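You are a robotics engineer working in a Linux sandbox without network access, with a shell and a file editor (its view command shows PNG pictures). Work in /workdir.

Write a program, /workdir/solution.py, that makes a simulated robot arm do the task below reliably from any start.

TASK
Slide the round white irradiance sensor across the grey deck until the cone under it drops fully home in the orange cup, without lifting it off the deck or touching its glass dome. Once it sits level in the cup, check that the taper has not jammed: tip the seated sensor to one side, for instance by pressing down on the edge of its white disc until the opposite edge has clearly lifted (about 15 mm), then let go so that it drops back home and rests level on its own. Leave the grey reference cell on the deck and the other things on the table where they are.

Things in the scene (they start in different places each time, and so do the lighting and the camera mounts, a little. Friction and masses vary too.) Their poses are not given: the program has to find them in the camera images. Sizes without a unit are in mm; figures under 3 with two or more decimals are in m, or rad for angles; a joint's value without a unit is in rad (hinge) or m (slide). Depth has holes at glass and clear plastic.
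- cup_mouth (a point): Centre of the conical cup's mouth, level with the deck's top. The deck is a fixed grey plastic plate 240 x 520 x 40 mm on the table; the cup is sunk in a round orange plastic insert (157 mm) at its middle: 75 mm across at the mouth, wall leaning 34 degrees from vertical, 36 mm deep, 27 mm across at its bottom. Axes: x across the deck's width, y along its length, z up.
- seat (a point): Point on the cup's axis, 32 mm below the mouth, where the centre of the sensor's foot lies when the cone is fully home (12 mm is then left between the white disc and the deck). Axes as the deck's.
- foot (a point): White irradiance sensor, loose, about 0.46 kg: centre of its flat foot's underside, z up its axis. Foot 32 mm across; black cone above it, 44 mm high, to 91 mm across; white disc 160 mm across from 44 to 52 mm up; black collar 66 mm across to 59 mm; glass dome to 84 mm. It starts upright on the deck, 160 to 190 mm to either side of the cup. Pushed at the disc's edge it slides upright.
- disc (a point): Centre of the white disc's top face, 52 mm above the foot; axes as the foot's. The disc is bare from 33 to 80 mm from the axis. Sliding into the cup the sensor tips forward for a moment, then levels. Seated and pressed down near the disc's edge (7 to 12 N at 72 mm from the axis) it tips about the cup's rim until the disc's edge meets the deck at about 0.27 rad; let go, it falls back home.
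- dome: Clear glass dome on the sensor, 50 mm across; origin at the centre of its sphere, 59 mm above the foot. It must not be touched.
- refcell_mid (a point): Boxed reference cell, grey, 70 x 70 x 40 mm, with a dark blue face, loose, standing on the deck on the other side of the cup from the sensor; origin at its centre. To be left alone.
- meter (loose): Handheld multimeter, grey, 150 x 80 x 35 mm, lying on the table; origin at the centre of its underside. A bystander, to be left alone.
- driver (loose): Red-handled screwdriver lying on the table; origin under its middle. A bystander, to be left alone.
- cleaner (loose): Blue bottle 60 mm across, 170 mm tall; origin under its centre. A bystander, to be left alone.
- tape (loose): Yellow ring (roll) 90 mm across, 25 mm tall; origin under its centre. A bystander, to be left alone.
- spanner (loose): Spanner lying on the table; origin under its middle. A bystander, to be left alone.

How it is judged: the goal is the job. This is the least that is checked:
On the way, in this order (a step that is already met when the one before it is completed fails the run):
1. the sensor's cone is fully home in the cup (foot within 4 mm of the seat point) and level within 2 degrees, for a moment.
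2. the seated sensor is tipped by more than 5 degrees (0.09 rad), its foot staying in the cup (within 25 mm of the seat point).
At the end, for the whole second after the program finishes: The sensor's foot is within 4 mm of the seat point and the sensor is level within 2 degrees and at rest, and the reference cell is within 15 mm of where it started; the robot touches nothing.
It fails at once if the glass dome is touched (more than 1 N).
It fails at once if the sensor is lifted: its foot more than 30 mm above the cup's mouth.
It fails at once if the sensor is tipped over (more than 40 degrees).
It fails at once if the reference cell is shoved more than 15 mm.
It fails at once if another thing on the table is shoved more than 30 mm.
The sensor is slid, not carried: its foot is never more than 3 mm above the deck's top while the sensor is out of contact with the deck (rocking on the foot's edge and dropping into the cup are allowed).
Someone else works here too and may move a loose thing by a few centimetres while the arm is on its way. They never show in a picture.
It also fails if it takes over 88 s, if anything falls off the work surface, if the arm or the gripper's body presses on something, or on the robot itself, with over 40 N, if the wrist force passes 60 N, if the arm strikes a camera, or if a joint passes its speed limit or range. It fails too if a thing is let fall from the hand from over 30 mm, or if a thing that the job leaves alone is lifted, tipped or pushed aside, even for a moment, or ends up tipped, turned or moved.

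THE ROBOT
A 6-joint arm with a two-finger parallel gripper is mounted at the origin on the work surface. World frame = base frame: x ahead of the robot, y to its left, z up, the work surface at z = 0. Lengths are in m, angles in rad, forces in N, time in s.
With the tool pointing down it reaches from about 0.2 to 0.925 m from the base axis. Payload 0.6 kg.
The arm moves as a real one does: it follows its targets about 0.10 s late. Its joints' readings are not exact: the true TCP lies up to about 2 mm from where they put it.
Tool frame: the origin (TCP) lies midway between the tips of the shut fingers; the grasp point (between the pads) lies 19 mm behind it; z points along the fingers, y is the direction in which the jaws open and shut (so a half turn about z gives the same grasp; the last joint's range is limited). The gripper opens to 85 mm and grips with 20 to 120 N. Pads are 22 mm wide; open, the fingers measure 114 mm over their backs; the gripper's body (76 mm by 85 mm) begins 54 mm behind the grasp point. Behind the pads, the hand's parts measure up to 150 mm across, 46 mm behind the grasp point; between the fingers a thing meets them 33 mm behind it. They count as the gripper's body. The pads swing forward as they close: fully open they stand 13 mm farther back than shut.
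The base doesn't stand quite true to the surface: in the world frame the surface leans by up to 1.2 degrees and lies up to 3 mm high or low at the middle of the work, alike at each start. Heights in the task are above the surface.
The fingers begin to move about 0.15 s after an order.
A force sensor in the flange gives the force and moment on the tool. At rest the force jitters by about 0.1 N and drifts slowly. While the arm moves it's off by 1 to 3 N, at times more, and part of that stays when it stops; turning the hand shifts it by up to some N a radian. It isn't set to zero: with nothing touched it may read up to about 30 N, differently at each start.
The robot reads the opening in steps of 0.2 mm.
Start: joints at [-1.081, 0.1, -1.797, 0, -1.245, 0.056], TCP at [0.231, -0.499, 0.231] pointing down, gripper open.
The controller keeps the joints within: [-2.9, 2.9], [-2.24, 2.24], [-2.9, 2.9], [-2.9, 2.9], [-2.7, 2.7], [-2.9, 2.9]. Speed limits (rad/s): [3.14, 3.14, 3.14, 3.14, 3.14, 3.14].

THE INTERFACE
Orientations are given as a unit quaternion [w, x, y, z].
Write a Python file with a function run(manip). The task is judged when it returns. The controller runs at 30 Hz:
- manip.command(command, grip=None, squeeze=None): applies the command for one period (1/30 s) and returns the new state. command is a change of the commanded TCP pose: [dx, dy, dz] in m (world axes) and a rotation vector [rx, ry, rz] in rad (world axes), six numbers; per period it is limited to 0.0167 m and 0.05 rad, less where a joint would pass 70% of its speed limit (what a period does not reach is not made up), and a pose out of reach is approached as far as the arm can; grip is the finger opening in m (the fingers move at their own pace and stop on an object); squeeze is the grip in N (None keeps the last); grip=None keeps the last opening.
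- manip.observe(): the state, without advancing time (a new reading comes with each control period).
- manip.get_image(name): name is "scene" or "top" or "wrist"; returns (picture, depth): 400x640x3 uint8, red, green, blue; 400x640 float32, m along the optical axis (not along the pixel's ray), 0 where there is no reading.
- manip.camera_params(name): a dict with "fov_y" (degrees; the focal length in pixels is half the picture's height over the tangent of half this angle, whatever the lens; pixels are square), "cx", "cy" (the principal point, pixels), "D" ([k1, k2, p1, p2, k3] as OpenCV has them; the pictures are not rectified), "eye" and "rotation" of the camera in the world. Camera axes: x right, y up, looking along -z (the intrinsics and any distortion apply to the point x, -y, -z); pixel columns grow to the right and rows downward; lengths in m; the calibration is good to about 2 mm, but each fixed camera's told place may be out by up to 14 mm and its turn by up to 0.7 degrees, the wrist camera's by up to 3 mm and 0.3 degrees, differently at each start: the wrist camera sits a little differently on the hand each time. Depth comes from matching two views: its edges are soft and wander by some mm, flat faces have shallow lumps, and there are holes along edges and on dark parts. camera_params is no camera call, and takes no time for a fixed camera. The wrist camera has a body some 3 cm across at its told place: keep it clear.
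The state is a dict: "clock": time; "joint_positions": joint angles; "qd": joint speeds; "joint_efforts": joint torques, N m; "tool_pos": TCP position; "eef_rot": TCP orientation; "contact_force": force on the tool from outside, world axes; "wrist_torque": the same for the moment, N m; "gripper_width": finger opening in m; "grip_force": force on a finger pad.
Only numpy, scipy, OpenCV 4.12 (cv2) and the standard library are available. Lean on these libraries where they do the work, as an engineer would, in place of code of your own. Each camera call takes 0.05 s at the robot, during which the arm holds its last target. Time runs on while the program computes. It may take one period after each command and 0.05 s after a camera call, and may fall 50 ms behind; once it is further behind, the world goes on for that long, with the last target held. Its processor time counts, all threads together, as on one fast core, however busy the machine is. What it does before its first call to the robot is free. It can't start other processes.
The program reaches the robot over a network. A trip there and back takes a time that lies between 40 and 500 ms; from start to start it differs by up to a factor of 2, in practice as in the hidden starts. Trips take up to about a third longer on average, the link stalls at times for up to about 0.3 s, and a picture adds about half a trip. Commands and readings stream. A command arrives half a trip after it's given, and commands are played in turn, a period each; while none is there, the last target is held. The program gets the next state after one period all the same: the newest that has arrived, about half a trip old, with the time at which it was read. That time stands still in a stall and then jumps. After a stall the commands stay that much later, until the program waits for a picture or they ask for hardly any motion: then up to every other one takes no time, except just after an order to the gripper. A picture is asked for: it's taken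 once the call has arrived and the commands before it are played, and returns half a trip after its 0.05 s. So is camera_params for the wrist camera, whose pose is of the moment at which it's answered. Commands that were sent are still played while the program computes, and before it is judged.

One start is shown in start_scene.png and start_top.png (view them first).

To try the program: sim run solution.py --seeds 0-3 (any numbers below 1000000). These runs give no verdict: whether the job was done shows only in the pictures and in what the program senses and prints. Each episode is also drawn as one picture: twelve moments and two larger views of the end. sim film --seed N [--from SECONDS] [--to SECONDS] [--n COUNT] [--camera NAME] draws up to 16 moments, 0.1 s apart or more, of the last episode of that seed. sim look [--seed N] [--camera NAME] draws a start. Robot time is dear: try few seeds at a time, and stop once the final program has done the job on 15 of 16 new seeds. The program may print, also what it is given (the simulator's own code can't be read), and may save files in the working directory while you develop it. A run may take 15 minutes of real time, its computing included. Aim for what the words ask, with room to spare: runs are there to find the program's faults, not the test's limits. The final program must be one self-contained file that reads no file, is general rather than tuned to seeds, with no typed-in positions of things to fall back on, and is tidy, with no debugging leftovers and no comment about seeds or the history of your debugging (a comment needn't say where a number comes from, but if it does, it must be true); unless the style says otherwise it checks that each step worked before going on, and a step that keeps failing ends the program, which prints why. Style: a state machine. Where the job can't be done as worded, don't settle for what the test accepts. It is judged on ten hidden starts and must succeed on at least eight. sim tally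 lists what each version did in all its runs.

View /workdir/start_scene.png

View /workdir/start_top.png

```bash
cd /workdir; ls -la; sim --help; sim run --help; sim film --help; sim look --help; python3 -c "import matplotlib, sys; print(sys.version)"; nproc
```

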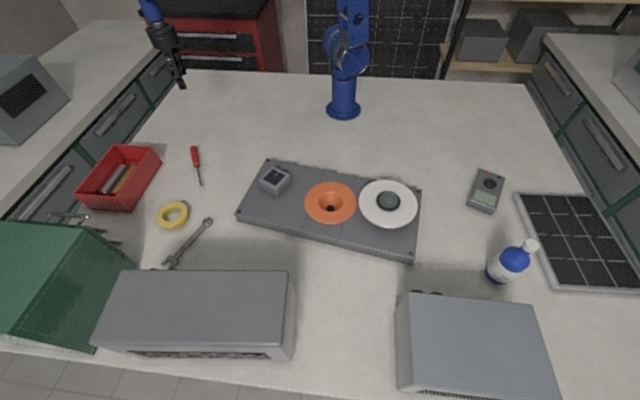

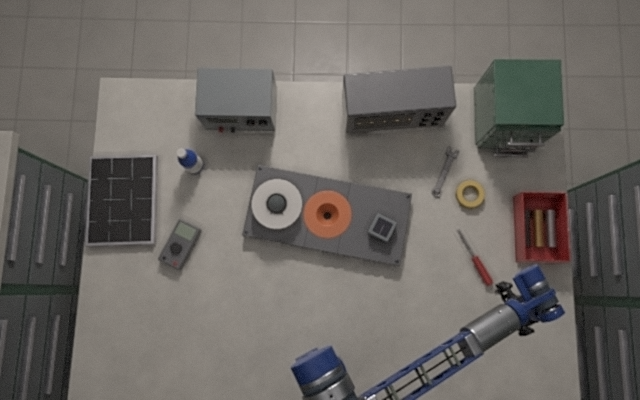

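```text
total 676
drwxr-xr-x  3 agent agent   4096 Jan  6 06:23 .
drwxr-xr-x 23 root  root    4096 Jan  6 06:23 ..
drwxr-xr-x  2 agent agent   4096 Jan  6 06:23 pics
-rw-r--r--  1 agent agent 346064 Jan  1  1970 start_scene.png
-rw-r--r--  1 agent agent 330681 Jan  1  1970 start_top.png
usage: sim [-h] {run,look,film,tally} ...

positional arguments:
  {run,look,film,tally}

options:
  -h, --help            show this help message and exit
usage: sim run [-h] [--seeds SEEDS] [--film] program

positional arguments:
  program

options:
  -h, --help     show this help message and exit
  --seeds SEEDS
  --film
usage: sim film [-h] [--seed SEED] [--from START] [--to STOP] [--n N]
                [--camera CAMERA]

options:
  -h, --help       show this help message and exit
  --seed SEED
  --from START
  --to STOP
  --n N
  --camera CAMERA
usage: sim look [-h] [--seed SEED] [--camera CAMERA]

options:
  -h, --help       show this help message and exit
  --seed SEED
  --camera CAMERA
4
Traceback (most recent call last):
  File "<string>", line 1, in <module>
    import matplotlib, sys; print(sys.version)
    ^^^^^^^^^^^^^^^^^^^^^^
ModuleNotFoundError: No module named 'matplotlib'
```

```bash
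cd /workdir; mkdir -p data; cat > probe.py <<'E'
import numpy as np, pickle, time
def run(m):
    s=m.observe(); print(s)
    out={}
    for n in ('top','scene','wrist'):
        im,d=m.get_image(n); p=m.camera_params(n); print(n,p, m.observe()['clock'])
        out[n]=(im,d,p)
    out['s']=s
    pickle.dump(out,open('data/p_%d.pkl'%int(time.time()*1000),'wb'))
E
sim run probe.py --seeds 0-3; ls data pics; python3 -c "import cv2,scipy,sys;print(sys.version)"
```

```text
seed 0: ran (2.69 s)
  peaks (forces smoothed over 0.04 s; joint_speed as a share of its limit): {'wrist_N': 0.02, 'joint_speed': 0.0}
  printed:
    {'clock': 0.0, 'joint_positions': array([-1.08060854e+00,  9.98076486e-02, -1.79710475e+00,  6.36310326e-05,
           -1.24474823e+00,  5.63805014e-02]), 'qd': array([ 0.00092129, -0.00078727, -0.00078347, -0.00056703, -0.0027774 ,
           -0.00045125]), 'joint_efforts': array([ 2.93205304e-02, -1.91840810e+01,  1.47913499e+01, -4.43443403e-01,
            7.10522085e-03,  2.55386397e-03]), 'tool_pos': array([ 0.23119713, -0.49901953,  0.23130341]), 'eef_rot': array([-4.29259931e-05,  8.42706938e-01, -5.38372561e-01, -1.48566119e-05]), 'contact_force': array([  5.71595907,  10.50912689, -17.57236218]), 'wrist_torque': array([ 0.33411372, -0.02381227,  0.09509141]), 'grip_force': 0.0, 'gripper_width': 0.085355}
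    top {'fov_y': 42.41375889048509, 'cx': 323.3369786276748, 'cy': 205.653125947769, 'D': array([0.03946087, 0.        , 0.        , 0.        , 0.        ]), 'eye': array([ 2.45754119e-01, -7.04444634e-05,  1.70175878e+00]), 'rotation': array([-0.69957496, -0.06402062,  0.06911901,  0.70832111])} 0.275
    scene {'fov_y': 70.74559831762235, 'cx': 323.41703606096684, 'cy': 197.2879641577543, 'D': array([-0.00267466,  0.        ,  0.        ,  0.        ,  0.        ]), 'eye': array([0.992359  , 0.04596352, 0.74402438]), 'rotation': array([0.63769131, 0.20239594, 0.22136948, 0.70949364])} 0.6667
    wrist {'fov_y': 67.86167168245446, 'cx': 325.7097562023172, 'cy': 199.49709283629107, 'D': array([-0.00605707,  0.        ,  0.        ,  0.        ,  0.        ]), 'eye': array([ 0.2765172 , -0.56411722,  0.37355013]), 'rotation': array([-0.21208839,  0.03368315, -0.15355916,  0.96452244])} 1.275
seed 1: ran (3.13 s)
  peaks (forces smoothed over 0.04 s; joint_speed as a share of its limit): {'wrist_N': 0.02, 'joint_speed': 0.0}
  printed:
    {'clock': 0.0, 'joint_positions': array([-1.08059954e+00,  9.98158967e-02, -1.79711730e+00,  5.46725201e-05,
           -1.24474569e+00,  5.64043068e-02]), 'qd': array([-0.0004295 ,  0.00016495, -0.00049537,  0.00016464,  0.00098145,
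            0.00125315]), 'joint_efforts': array([ 3.06906201e-02, -1.91923659e+01,  1.47944769e+01, -4.42505126e-01,
            1.40868932e-02,  5.91020909e-03]), 'tool_pos': array([ 0.23119692, -0.49901408,  0.23129291]), 'eef_rot': array([-4.36997842e-05,  8.42703725e-01, -5.38377590e-01, -2.48940389e-05]), 'contact_force': array([  1.43321464, -10.35871362,  -4.54044629]), 'wrist_torque': array([0.02832161, 0.00671023, 0.00337289]), 'grip_force': 0.0, 'gripper_width': 0.085355}
    top {'fov_y': 42.41375889048509, 'cx': 323.3369786276748, 'cy': 205.653125947769, 'D': array([0.03946087, 0.        , 0.        , 0.        , 0.        ]), 'eye': array([0.21830976, 0.01361194, 1.71629959]), 'rotation': array([-0.69667427, -0.06987018,  0.06760023,  0.71076954])} 0.3333
    scene {'fov_y': 70.74559831762235, 'cx': 323.41703606096684, 'cy': 197.2879641577543, 'D': array([-0.00267466,  0.        ,  0.        ,  0.        ,  0.        ]), 'eye': array([0.99875204, 0.02660377, 0.69812542]), 'rotation': array([0.65806942, 0.21523037, 0.22177428, 0.68661248])} 0.8667
    wrist {'fov_y': 67.86167168245446, 'cx': 325.7097562023172, 'cy': 199.49709283629107, 'D': array([-0.00605707,  0.        ,  0.        ,  0.        ,  0.        ]), 'eye': array([ 0.27651863, -0.56411686,  0.37355227]), 'rotation': array([-0.21208851,  0.03368321, -0.15355911,  0.96452242])} 1.675
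seed 2: ran (3.12 s)
  peaks (forces smoothed over 0.04 s; joint_speed as a share of its limit): {'wrist_N': 0.02, 'joint_speed': 0.0}
  printed:
    {'clock': 0.0, 'joint_positions': array([-1.08058743e+00,  9.98162047e-02, -1.79711151e+00,  6.27917583e-05,
           -1.24475548e+00,  5.64115273e-02]), 'qd': array([-6.73095123e-04, -1.05463426e-03,  2.41485329e-03,  9.50717369e-04,
            3.49545431e-05, -1.88756730e-03]), 'joint_efforts': array([ 2.93432274e-02, -1.91979351e+01,  1.47911030e+01, -4.43569355e-01,
            7.67850981e-03, -4.52445441e-03]), 'tool_pos': array([ 0.23120486, -0.49900989,  0.23129534]), 'eef_rot': array([-4.81082693e-05,  8.42704342e-01, -5.38376624e-01, -2.48892192e-05]), 'contact_force': array([ -0.43163156,  -3.66772789, -15.17062437]), 'wrist_torque': array([ 0.10257194, -0.22383053,  0.05208428]), 'grip_force': 0.0, 'gripper_width': 0.085355}
    top {'fov_y': 42.41375889048509, 'cx': 323.3369786276748, 'cy': 205.653125947769, 'D': array([0.03946087, 0.        , 0.        , 0.        , 0.        ]), 'eye': array([0.23670934, 0.02682896, 1.73052153]), 'rotation': array([ 0.70907082,  0.06109175, -0.0772894 , -0.69822111])} 0.3417
    scene {'fov_y': 70.74559831762235, 'cx': 323.41703606096684, 'cy': 197.2879641577543, 'D': array([-0.00267466,  0.        ,  0.        ,  0.        ,  0.        ]), 'eye': array([1.00917065, 0.05842986, 0.72183542]), 'rotation': array([0.6320204 , 0.19718917, 0.23221449, 0.71256093])} 0.8583
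    wrist {'fov_y': 67.86167168245446, 'cx': 325.7097562023172, 'cy': 199.49709283629107, 'D': array([-0.00605707,  0.        ,  0.        ,  0.        ,  0.        ]), 'eye': array([ 0.27651345, -0.56411549,  0.37355772]), 'rotation': array([-0.21208841,  0.03368322, -0.153559  ,  0.96452246])} 1.6667
seed 3: ran (2.86 s)
  peaks (forces smoothed over 0.04 s; joint_speed as a share of its limit): {'wrist_N': 0.02, 'joint_speed': 0.0}
  printed:
    {'clock': 0.0, 'joint_positions': array([-1.08059615e+00,  9.98145853e-02, -1.79712050e+00,  6.17689721e-05,
           -1.24473357e+00,  5.63995646e-02]), 'qd': array([-0.00099478,  0.00079659,  0.00138645,  0.00133955, -0.00153454,
           -0.00142885]), 'joint_efforts': array([ 2.40552386e-02, -1.92072920e+01,  1.47896796e+01, -4.36481137e-01,
            1.06599249e-02, -8.79399463e-04]), 'tool_pos': array([ 0.23120138, -0.49901418,  0.23129174]), 'eef_rot': array([-4.41249598e-05,  8.42705301e-01, -5.38375124e-01, -1.87909389e-05]), 'contact_force': array([5.06375331, 0.21444942, 0.93152708]), 'wrist_torque': array([-0.0096352 , -0.06557969,  0.04499191]), 'grip_force': 0.0, 'gripper_width': 0.085355}
    top {'fov_y': 42.41375889048509, 'cx': 323.3369786276748, 'cy': 205.653125947769, 'D': array([0.03946087, 0.        , 0.        , 0.        , 0.        ]), 'eye': array([0.24881032, 0.01052438, 1.72988099]), 'rotation': array([ 0.71298665,  0.05789037, -0.06239882, -0.69599219])} 0.3
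    scene {'fov_y': 70.74559831762235, 'cx': 323.41703606096684, 'cy': 197.2879641577543, 'D': array([-0.00267466,  0.        ,  0.        ,  0.        ,  0.        ]), 'eye': array([1.01099183, 0.04480755, 0.72377877]), 'rotation': array([0.64128978, 0.19813233, 0.22873169, 0.70510482])} 0.7333
    wrist {'fov_y': 67.86167168245446, 'cx': 325.7097562023172, 'cy': 199.49709283629107, 'D': array([-0.00605707,  0.        ,  0.        ,  0.        ,  0.        ]), 'eye': array([ 0.27651582, -0.56411691,  0.37355122]), 'rotation': array([-0.21208845,  0.03368314, -0.15355901,  0.96452246])} 1.425
4 run
data:
p_1799216628942.pkl
p_1799216629002.pkl
p_1799216629077.pkl
p_1799216629495.pkl

pics:
3.13.15 (main, Aug  5 2026, 12:25:43) [GCC 15.3.0]
```

```bash
cd /workdir; cat > v.py <<'E'
import pickle,glob,cv2,numpy as np
rows=[]
for f in sorted(glob.glob('data/p_*.pkl')):
    o=pickle.load(open(f,'rb'))
    rows.append(np.hstack([o[n][0][...,::-1] for n in('top','scene','wrist')]))
cv2.imwrite('a.png',np.vstack(rows))
rows=[]
for n in('top','scene','wrist'):
    d=o[n][1]; v=d[d>0]; lo,hi=np.percentile(v,[2,60 if n=='top' else 80])
    if n=='top': lo,hi=1.55,1.85
    c=cv2.applyColorMap((np.clip((d-lo)/(hi-lo),0,1)*255).astype('u1'),cv2.COLORMAP_TURBO);c[d==0]=0;rows.append(c)
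cv2.imwrite('b.png',np.hstack(rows))
E
python3 v.py
```

View /workdir/a.png

View /workdir/b.png

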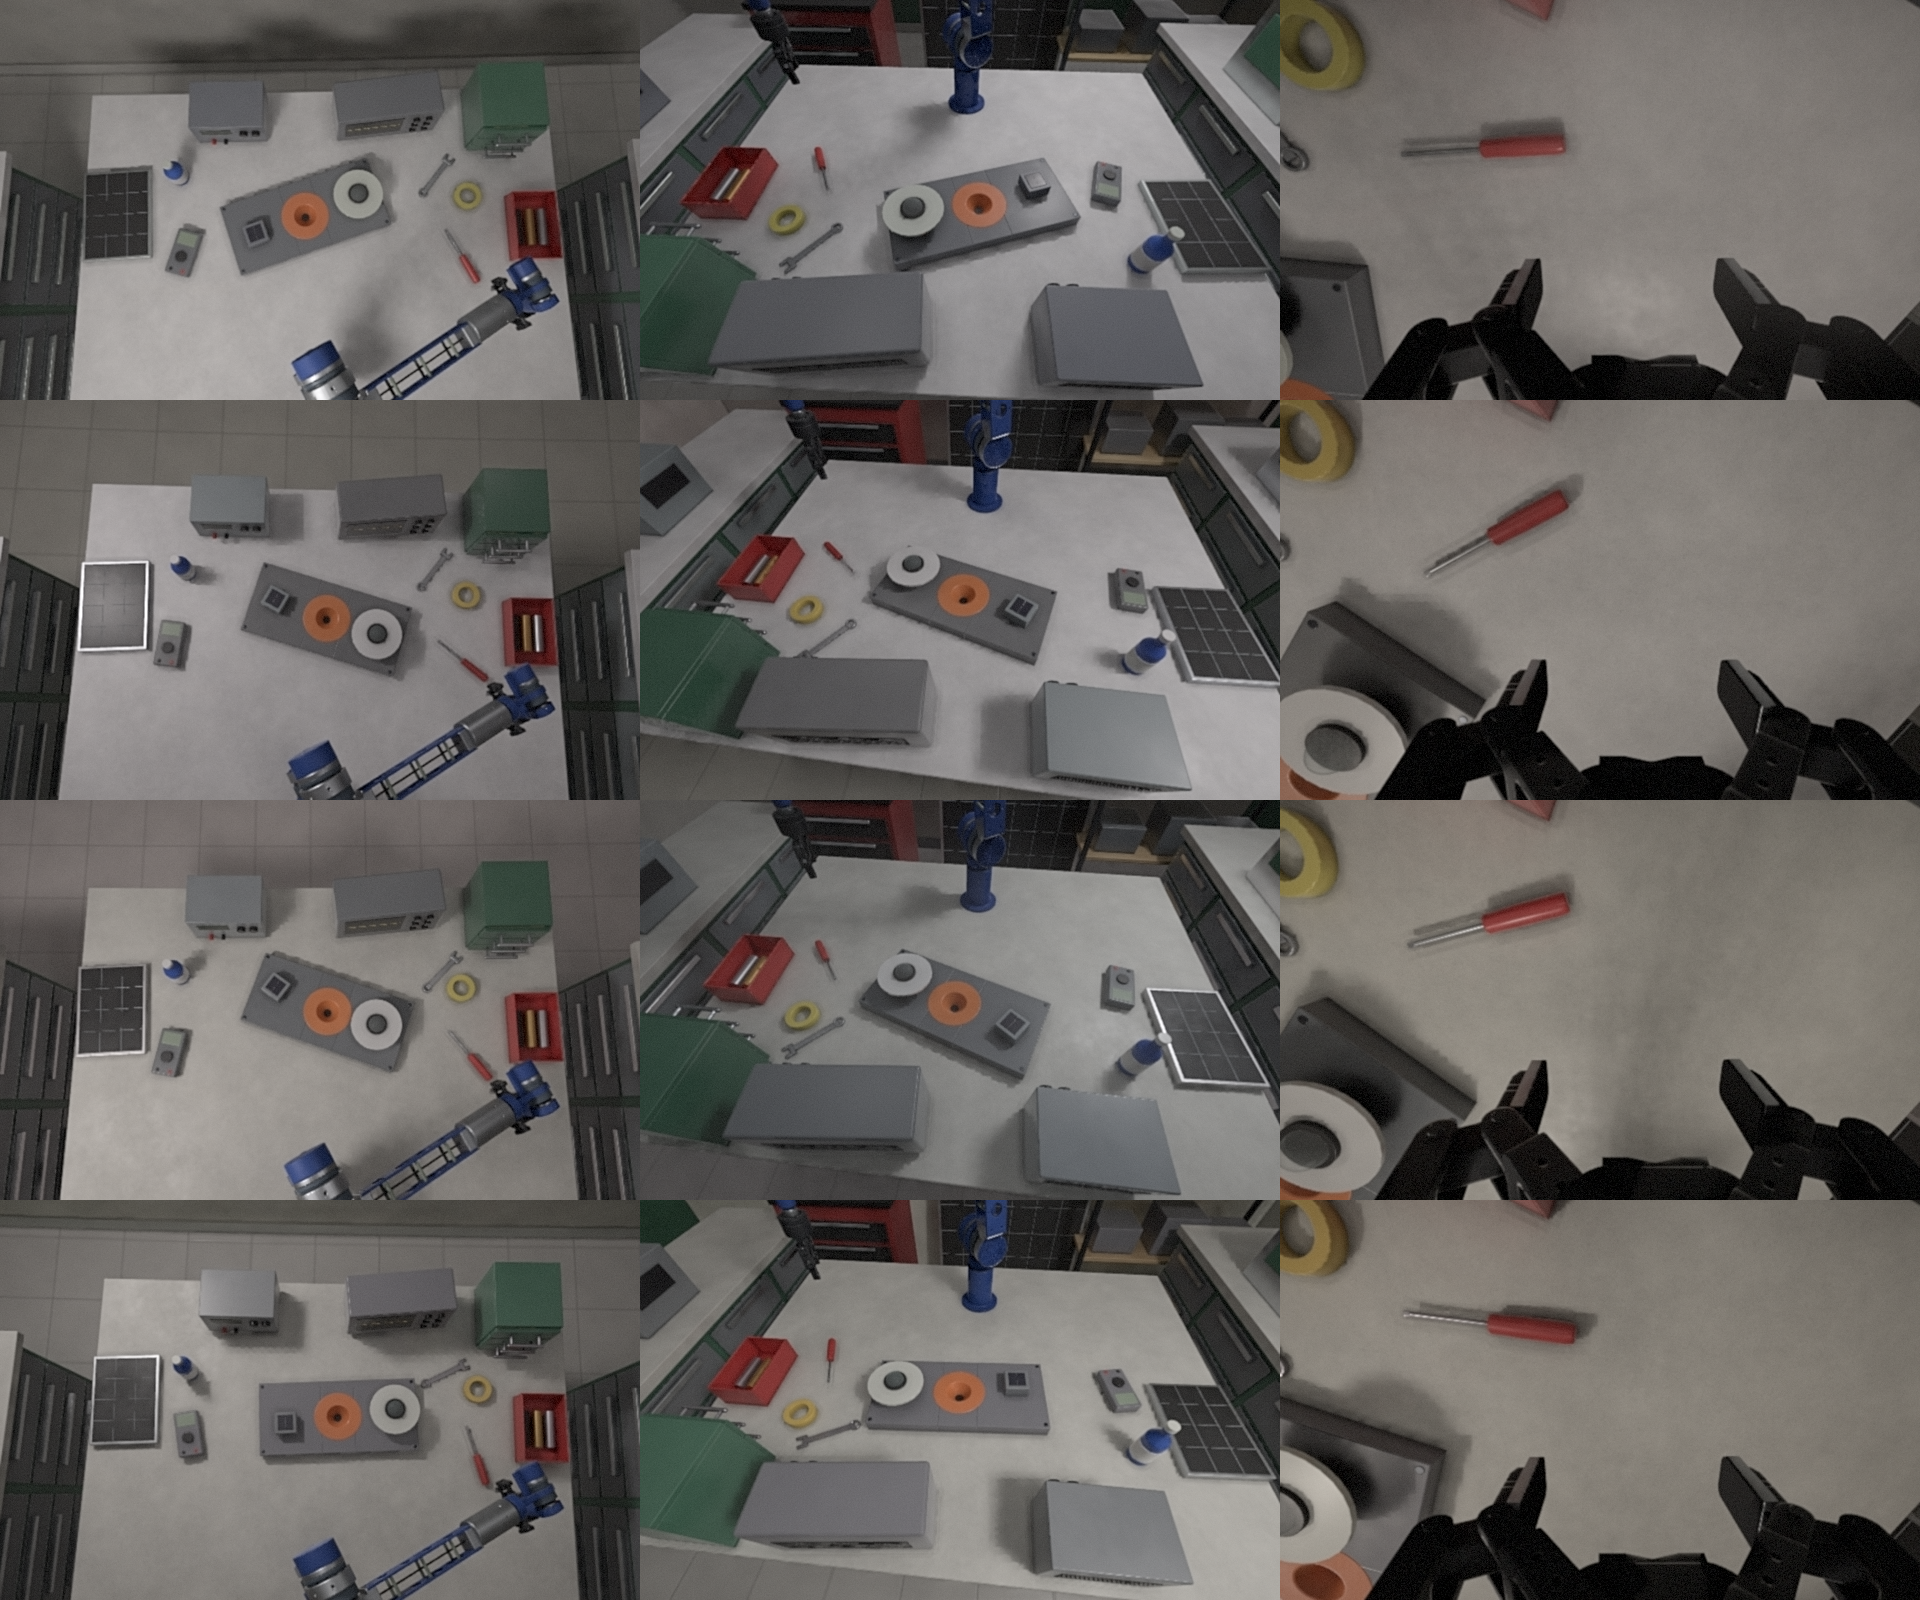

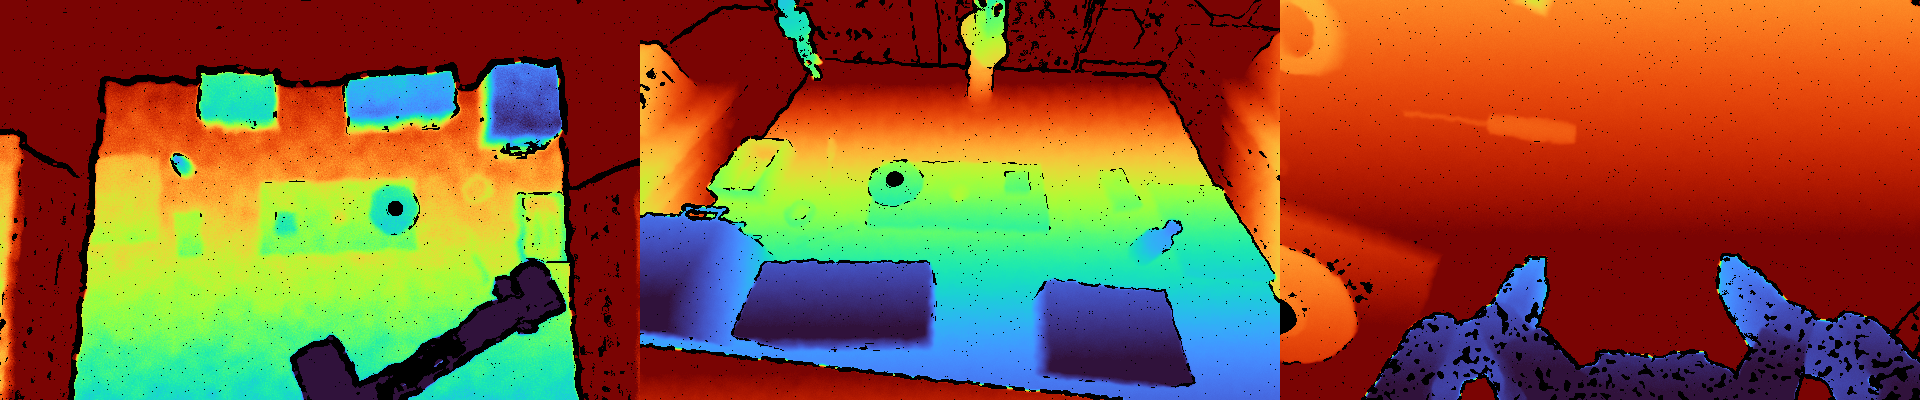

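```bash
cd /workdir; cat > t1.py <<'E'
import pickle,glob,cv2,numpy as np
from scipy.spatial.transform import Rotation as Rot
def R(q): return Rot.from_quat(np.roll(q,-1)).as_matrix()
def cloud(d,p):
    f=200/np.tan(np.radians(p['fov_y'])/2);K=np.array([[f,0,p['cx']],[0,f,p['cy']],[0,0,1]])
    uv=np.stack(np.meshgrid(np.arange(640.),np.arange(400.)),-1).reshape(-1,1,2)
    n=cv2.undistortPoints(uv,K,p['D']).reshape(400,640,2)
    r=np.dstack([n[...,0],-n[...,1],-np.ones((400,640))])@R(p['rotation']).T
    return p['eye']+r*d[...,None]
if __name__=='__main__':
  rows=[]
  for f in sorted(glob.glob('data/p_*.pkl')):
    o=pickle.load(open(f,'rb'));row=[]
    s=o['s'];p=o['wrist'][2];Rt=R(s['eef_rot']);print('mount',Rt.T@(p['eye']-s['tool_pos']),(Rt.T@R(p['rotation'])).round(3).tolist())
    for n in('top','scene'):
        im,d,p=o[n];P=cloud(d,p);h=cv2.cvtColor(im,cv2.COLOR_RGB2HSV)
        m=cv2.inRange(h,(5,110,70),(18,255,255))
        k,l,st,c=cv2.connectedComponentsWithStats(m);i=1+np.argmax(st[1:,4]);q=(l==i)&(d>0)
        print(n,np.sort(st[1:,4])[-3:],np.median(P[q],0),np.percentile(h[q],[5,50,95],axis=0).tolist())
        c=cv2.applyColorMap((np.clip((P[...,2]+.03)/.18,0,1)*255).astype('u1'),cv2.COLORMAP_TURBO);c[d==0]=0;row.append(c)
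        b=(cv2.inRange(h,(100,110,40),(130,255,255))>0)&(d>0)&(P[...,0]>.4)&(P[...,1]>.3)&(P[...,2]<.2); print('  bottle',np.median(P[b],0))
    rows.append(np.hstack(row))
  cv2.imwrite('a.png',np.vstack(rows))
E
python3 t1.py
```

View /workdir/a.png

```text
mount [ 0.07810933 -0.01376829 -0.14226566] [[-0.001, 0.951, 0.31], [1.0, 0.001, 0.0], [0.0, 0.31, -0.951]]
top [ 239 1536] [0.52269924 0.07828147 0.02534036] [[9.0, 119.0, 106.0], [9.0, 143.0, 157.0], [10.0, 172.70000000000005, 162.0]]
  bottle [0.65672365 0.49123253 0.10216856]
scene [   1  201 1323] [0.5252189  0.04324801 0.03061168] [[8.0, 111.0, 92.0], [9.0, 127.0, 155.0], [9.0, 185.0, 165.0]]
  bottle [0.69387366 0.46560041 0.10624625]
mount [ 0.07810574 -0.01375608 -0.14226896] [[-0.001, 0.951, 0.31], [1.0, 0.001, 0.0], [0.0, 0.31, -0.951]]
top [  20  198 1558] [ 0.53045911 -0.02138509  0.05652873] [[9.0, 118.55000000000001, 96.0], [10.0, 146.0, 140.0], [10.0, 179.0, 146.0]]
  bottle [0.6686631  0.44340486 0.13446924]
scene [ 235 1524] [ 0.50334565 -0.01581     0.02969664] [[9.0, 120.9, 106.0], [10.0, 147.0, 147.0], [10.0, 178.0, 154.0]]
  bottle [0.67783865 0.45211594 0.10779337]
mount [ 0.07810672 -0.01376937 -0.14225151] [[-0.001, 0.951, 0.31], [1.0, 0.001, 0.0], [0.0, 0.31, -0.951]]
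top [ 241 1584] [ 0.54836582 -0.02692839  0.0310275 ] [[9.0, 119.85000000000001, 110.85000000000001], [10.0, 143.0, 157.0], [10.0, 174.0, 164.0]]
  bottle [0.67028315 0.45880088 0.09925458]
scene [ 181 1546] [ 0.5260493  -0.02944744  0.05126667] [[9.0, 117.0, 98.0], [10.0, 133.0, 143.0], [10.0, 148.25, 148.0]]
  bottle [0.67247001 0.44947239 0.13255488]
mount [ 0.07810772 -0.0137623  -0.14226492] [[-0.001, 0.951, 0.31], [1.0, 0.001, 0.0], [0.0, 0.31, -0.951]]
top [   1  188 1541] [ 0.50557118 -0.04518312  0.04572729] [[9.0, 119.0, 99.0], [9.0, 141.0, 151.0], [10.0, 177.0, 157.0]]
  bottle [0.64120284 0.44935947 0.11669879]
scene [ 247 1507] [ 0.50018959 -0.03202677  0.03396846] [[9.0, 119.15, 126.15], [10.0, 147.0, 164.0], [10.0, 169.0, 172.0]]
  bottle [0.66384138 0.4663443  0.10877252]
```

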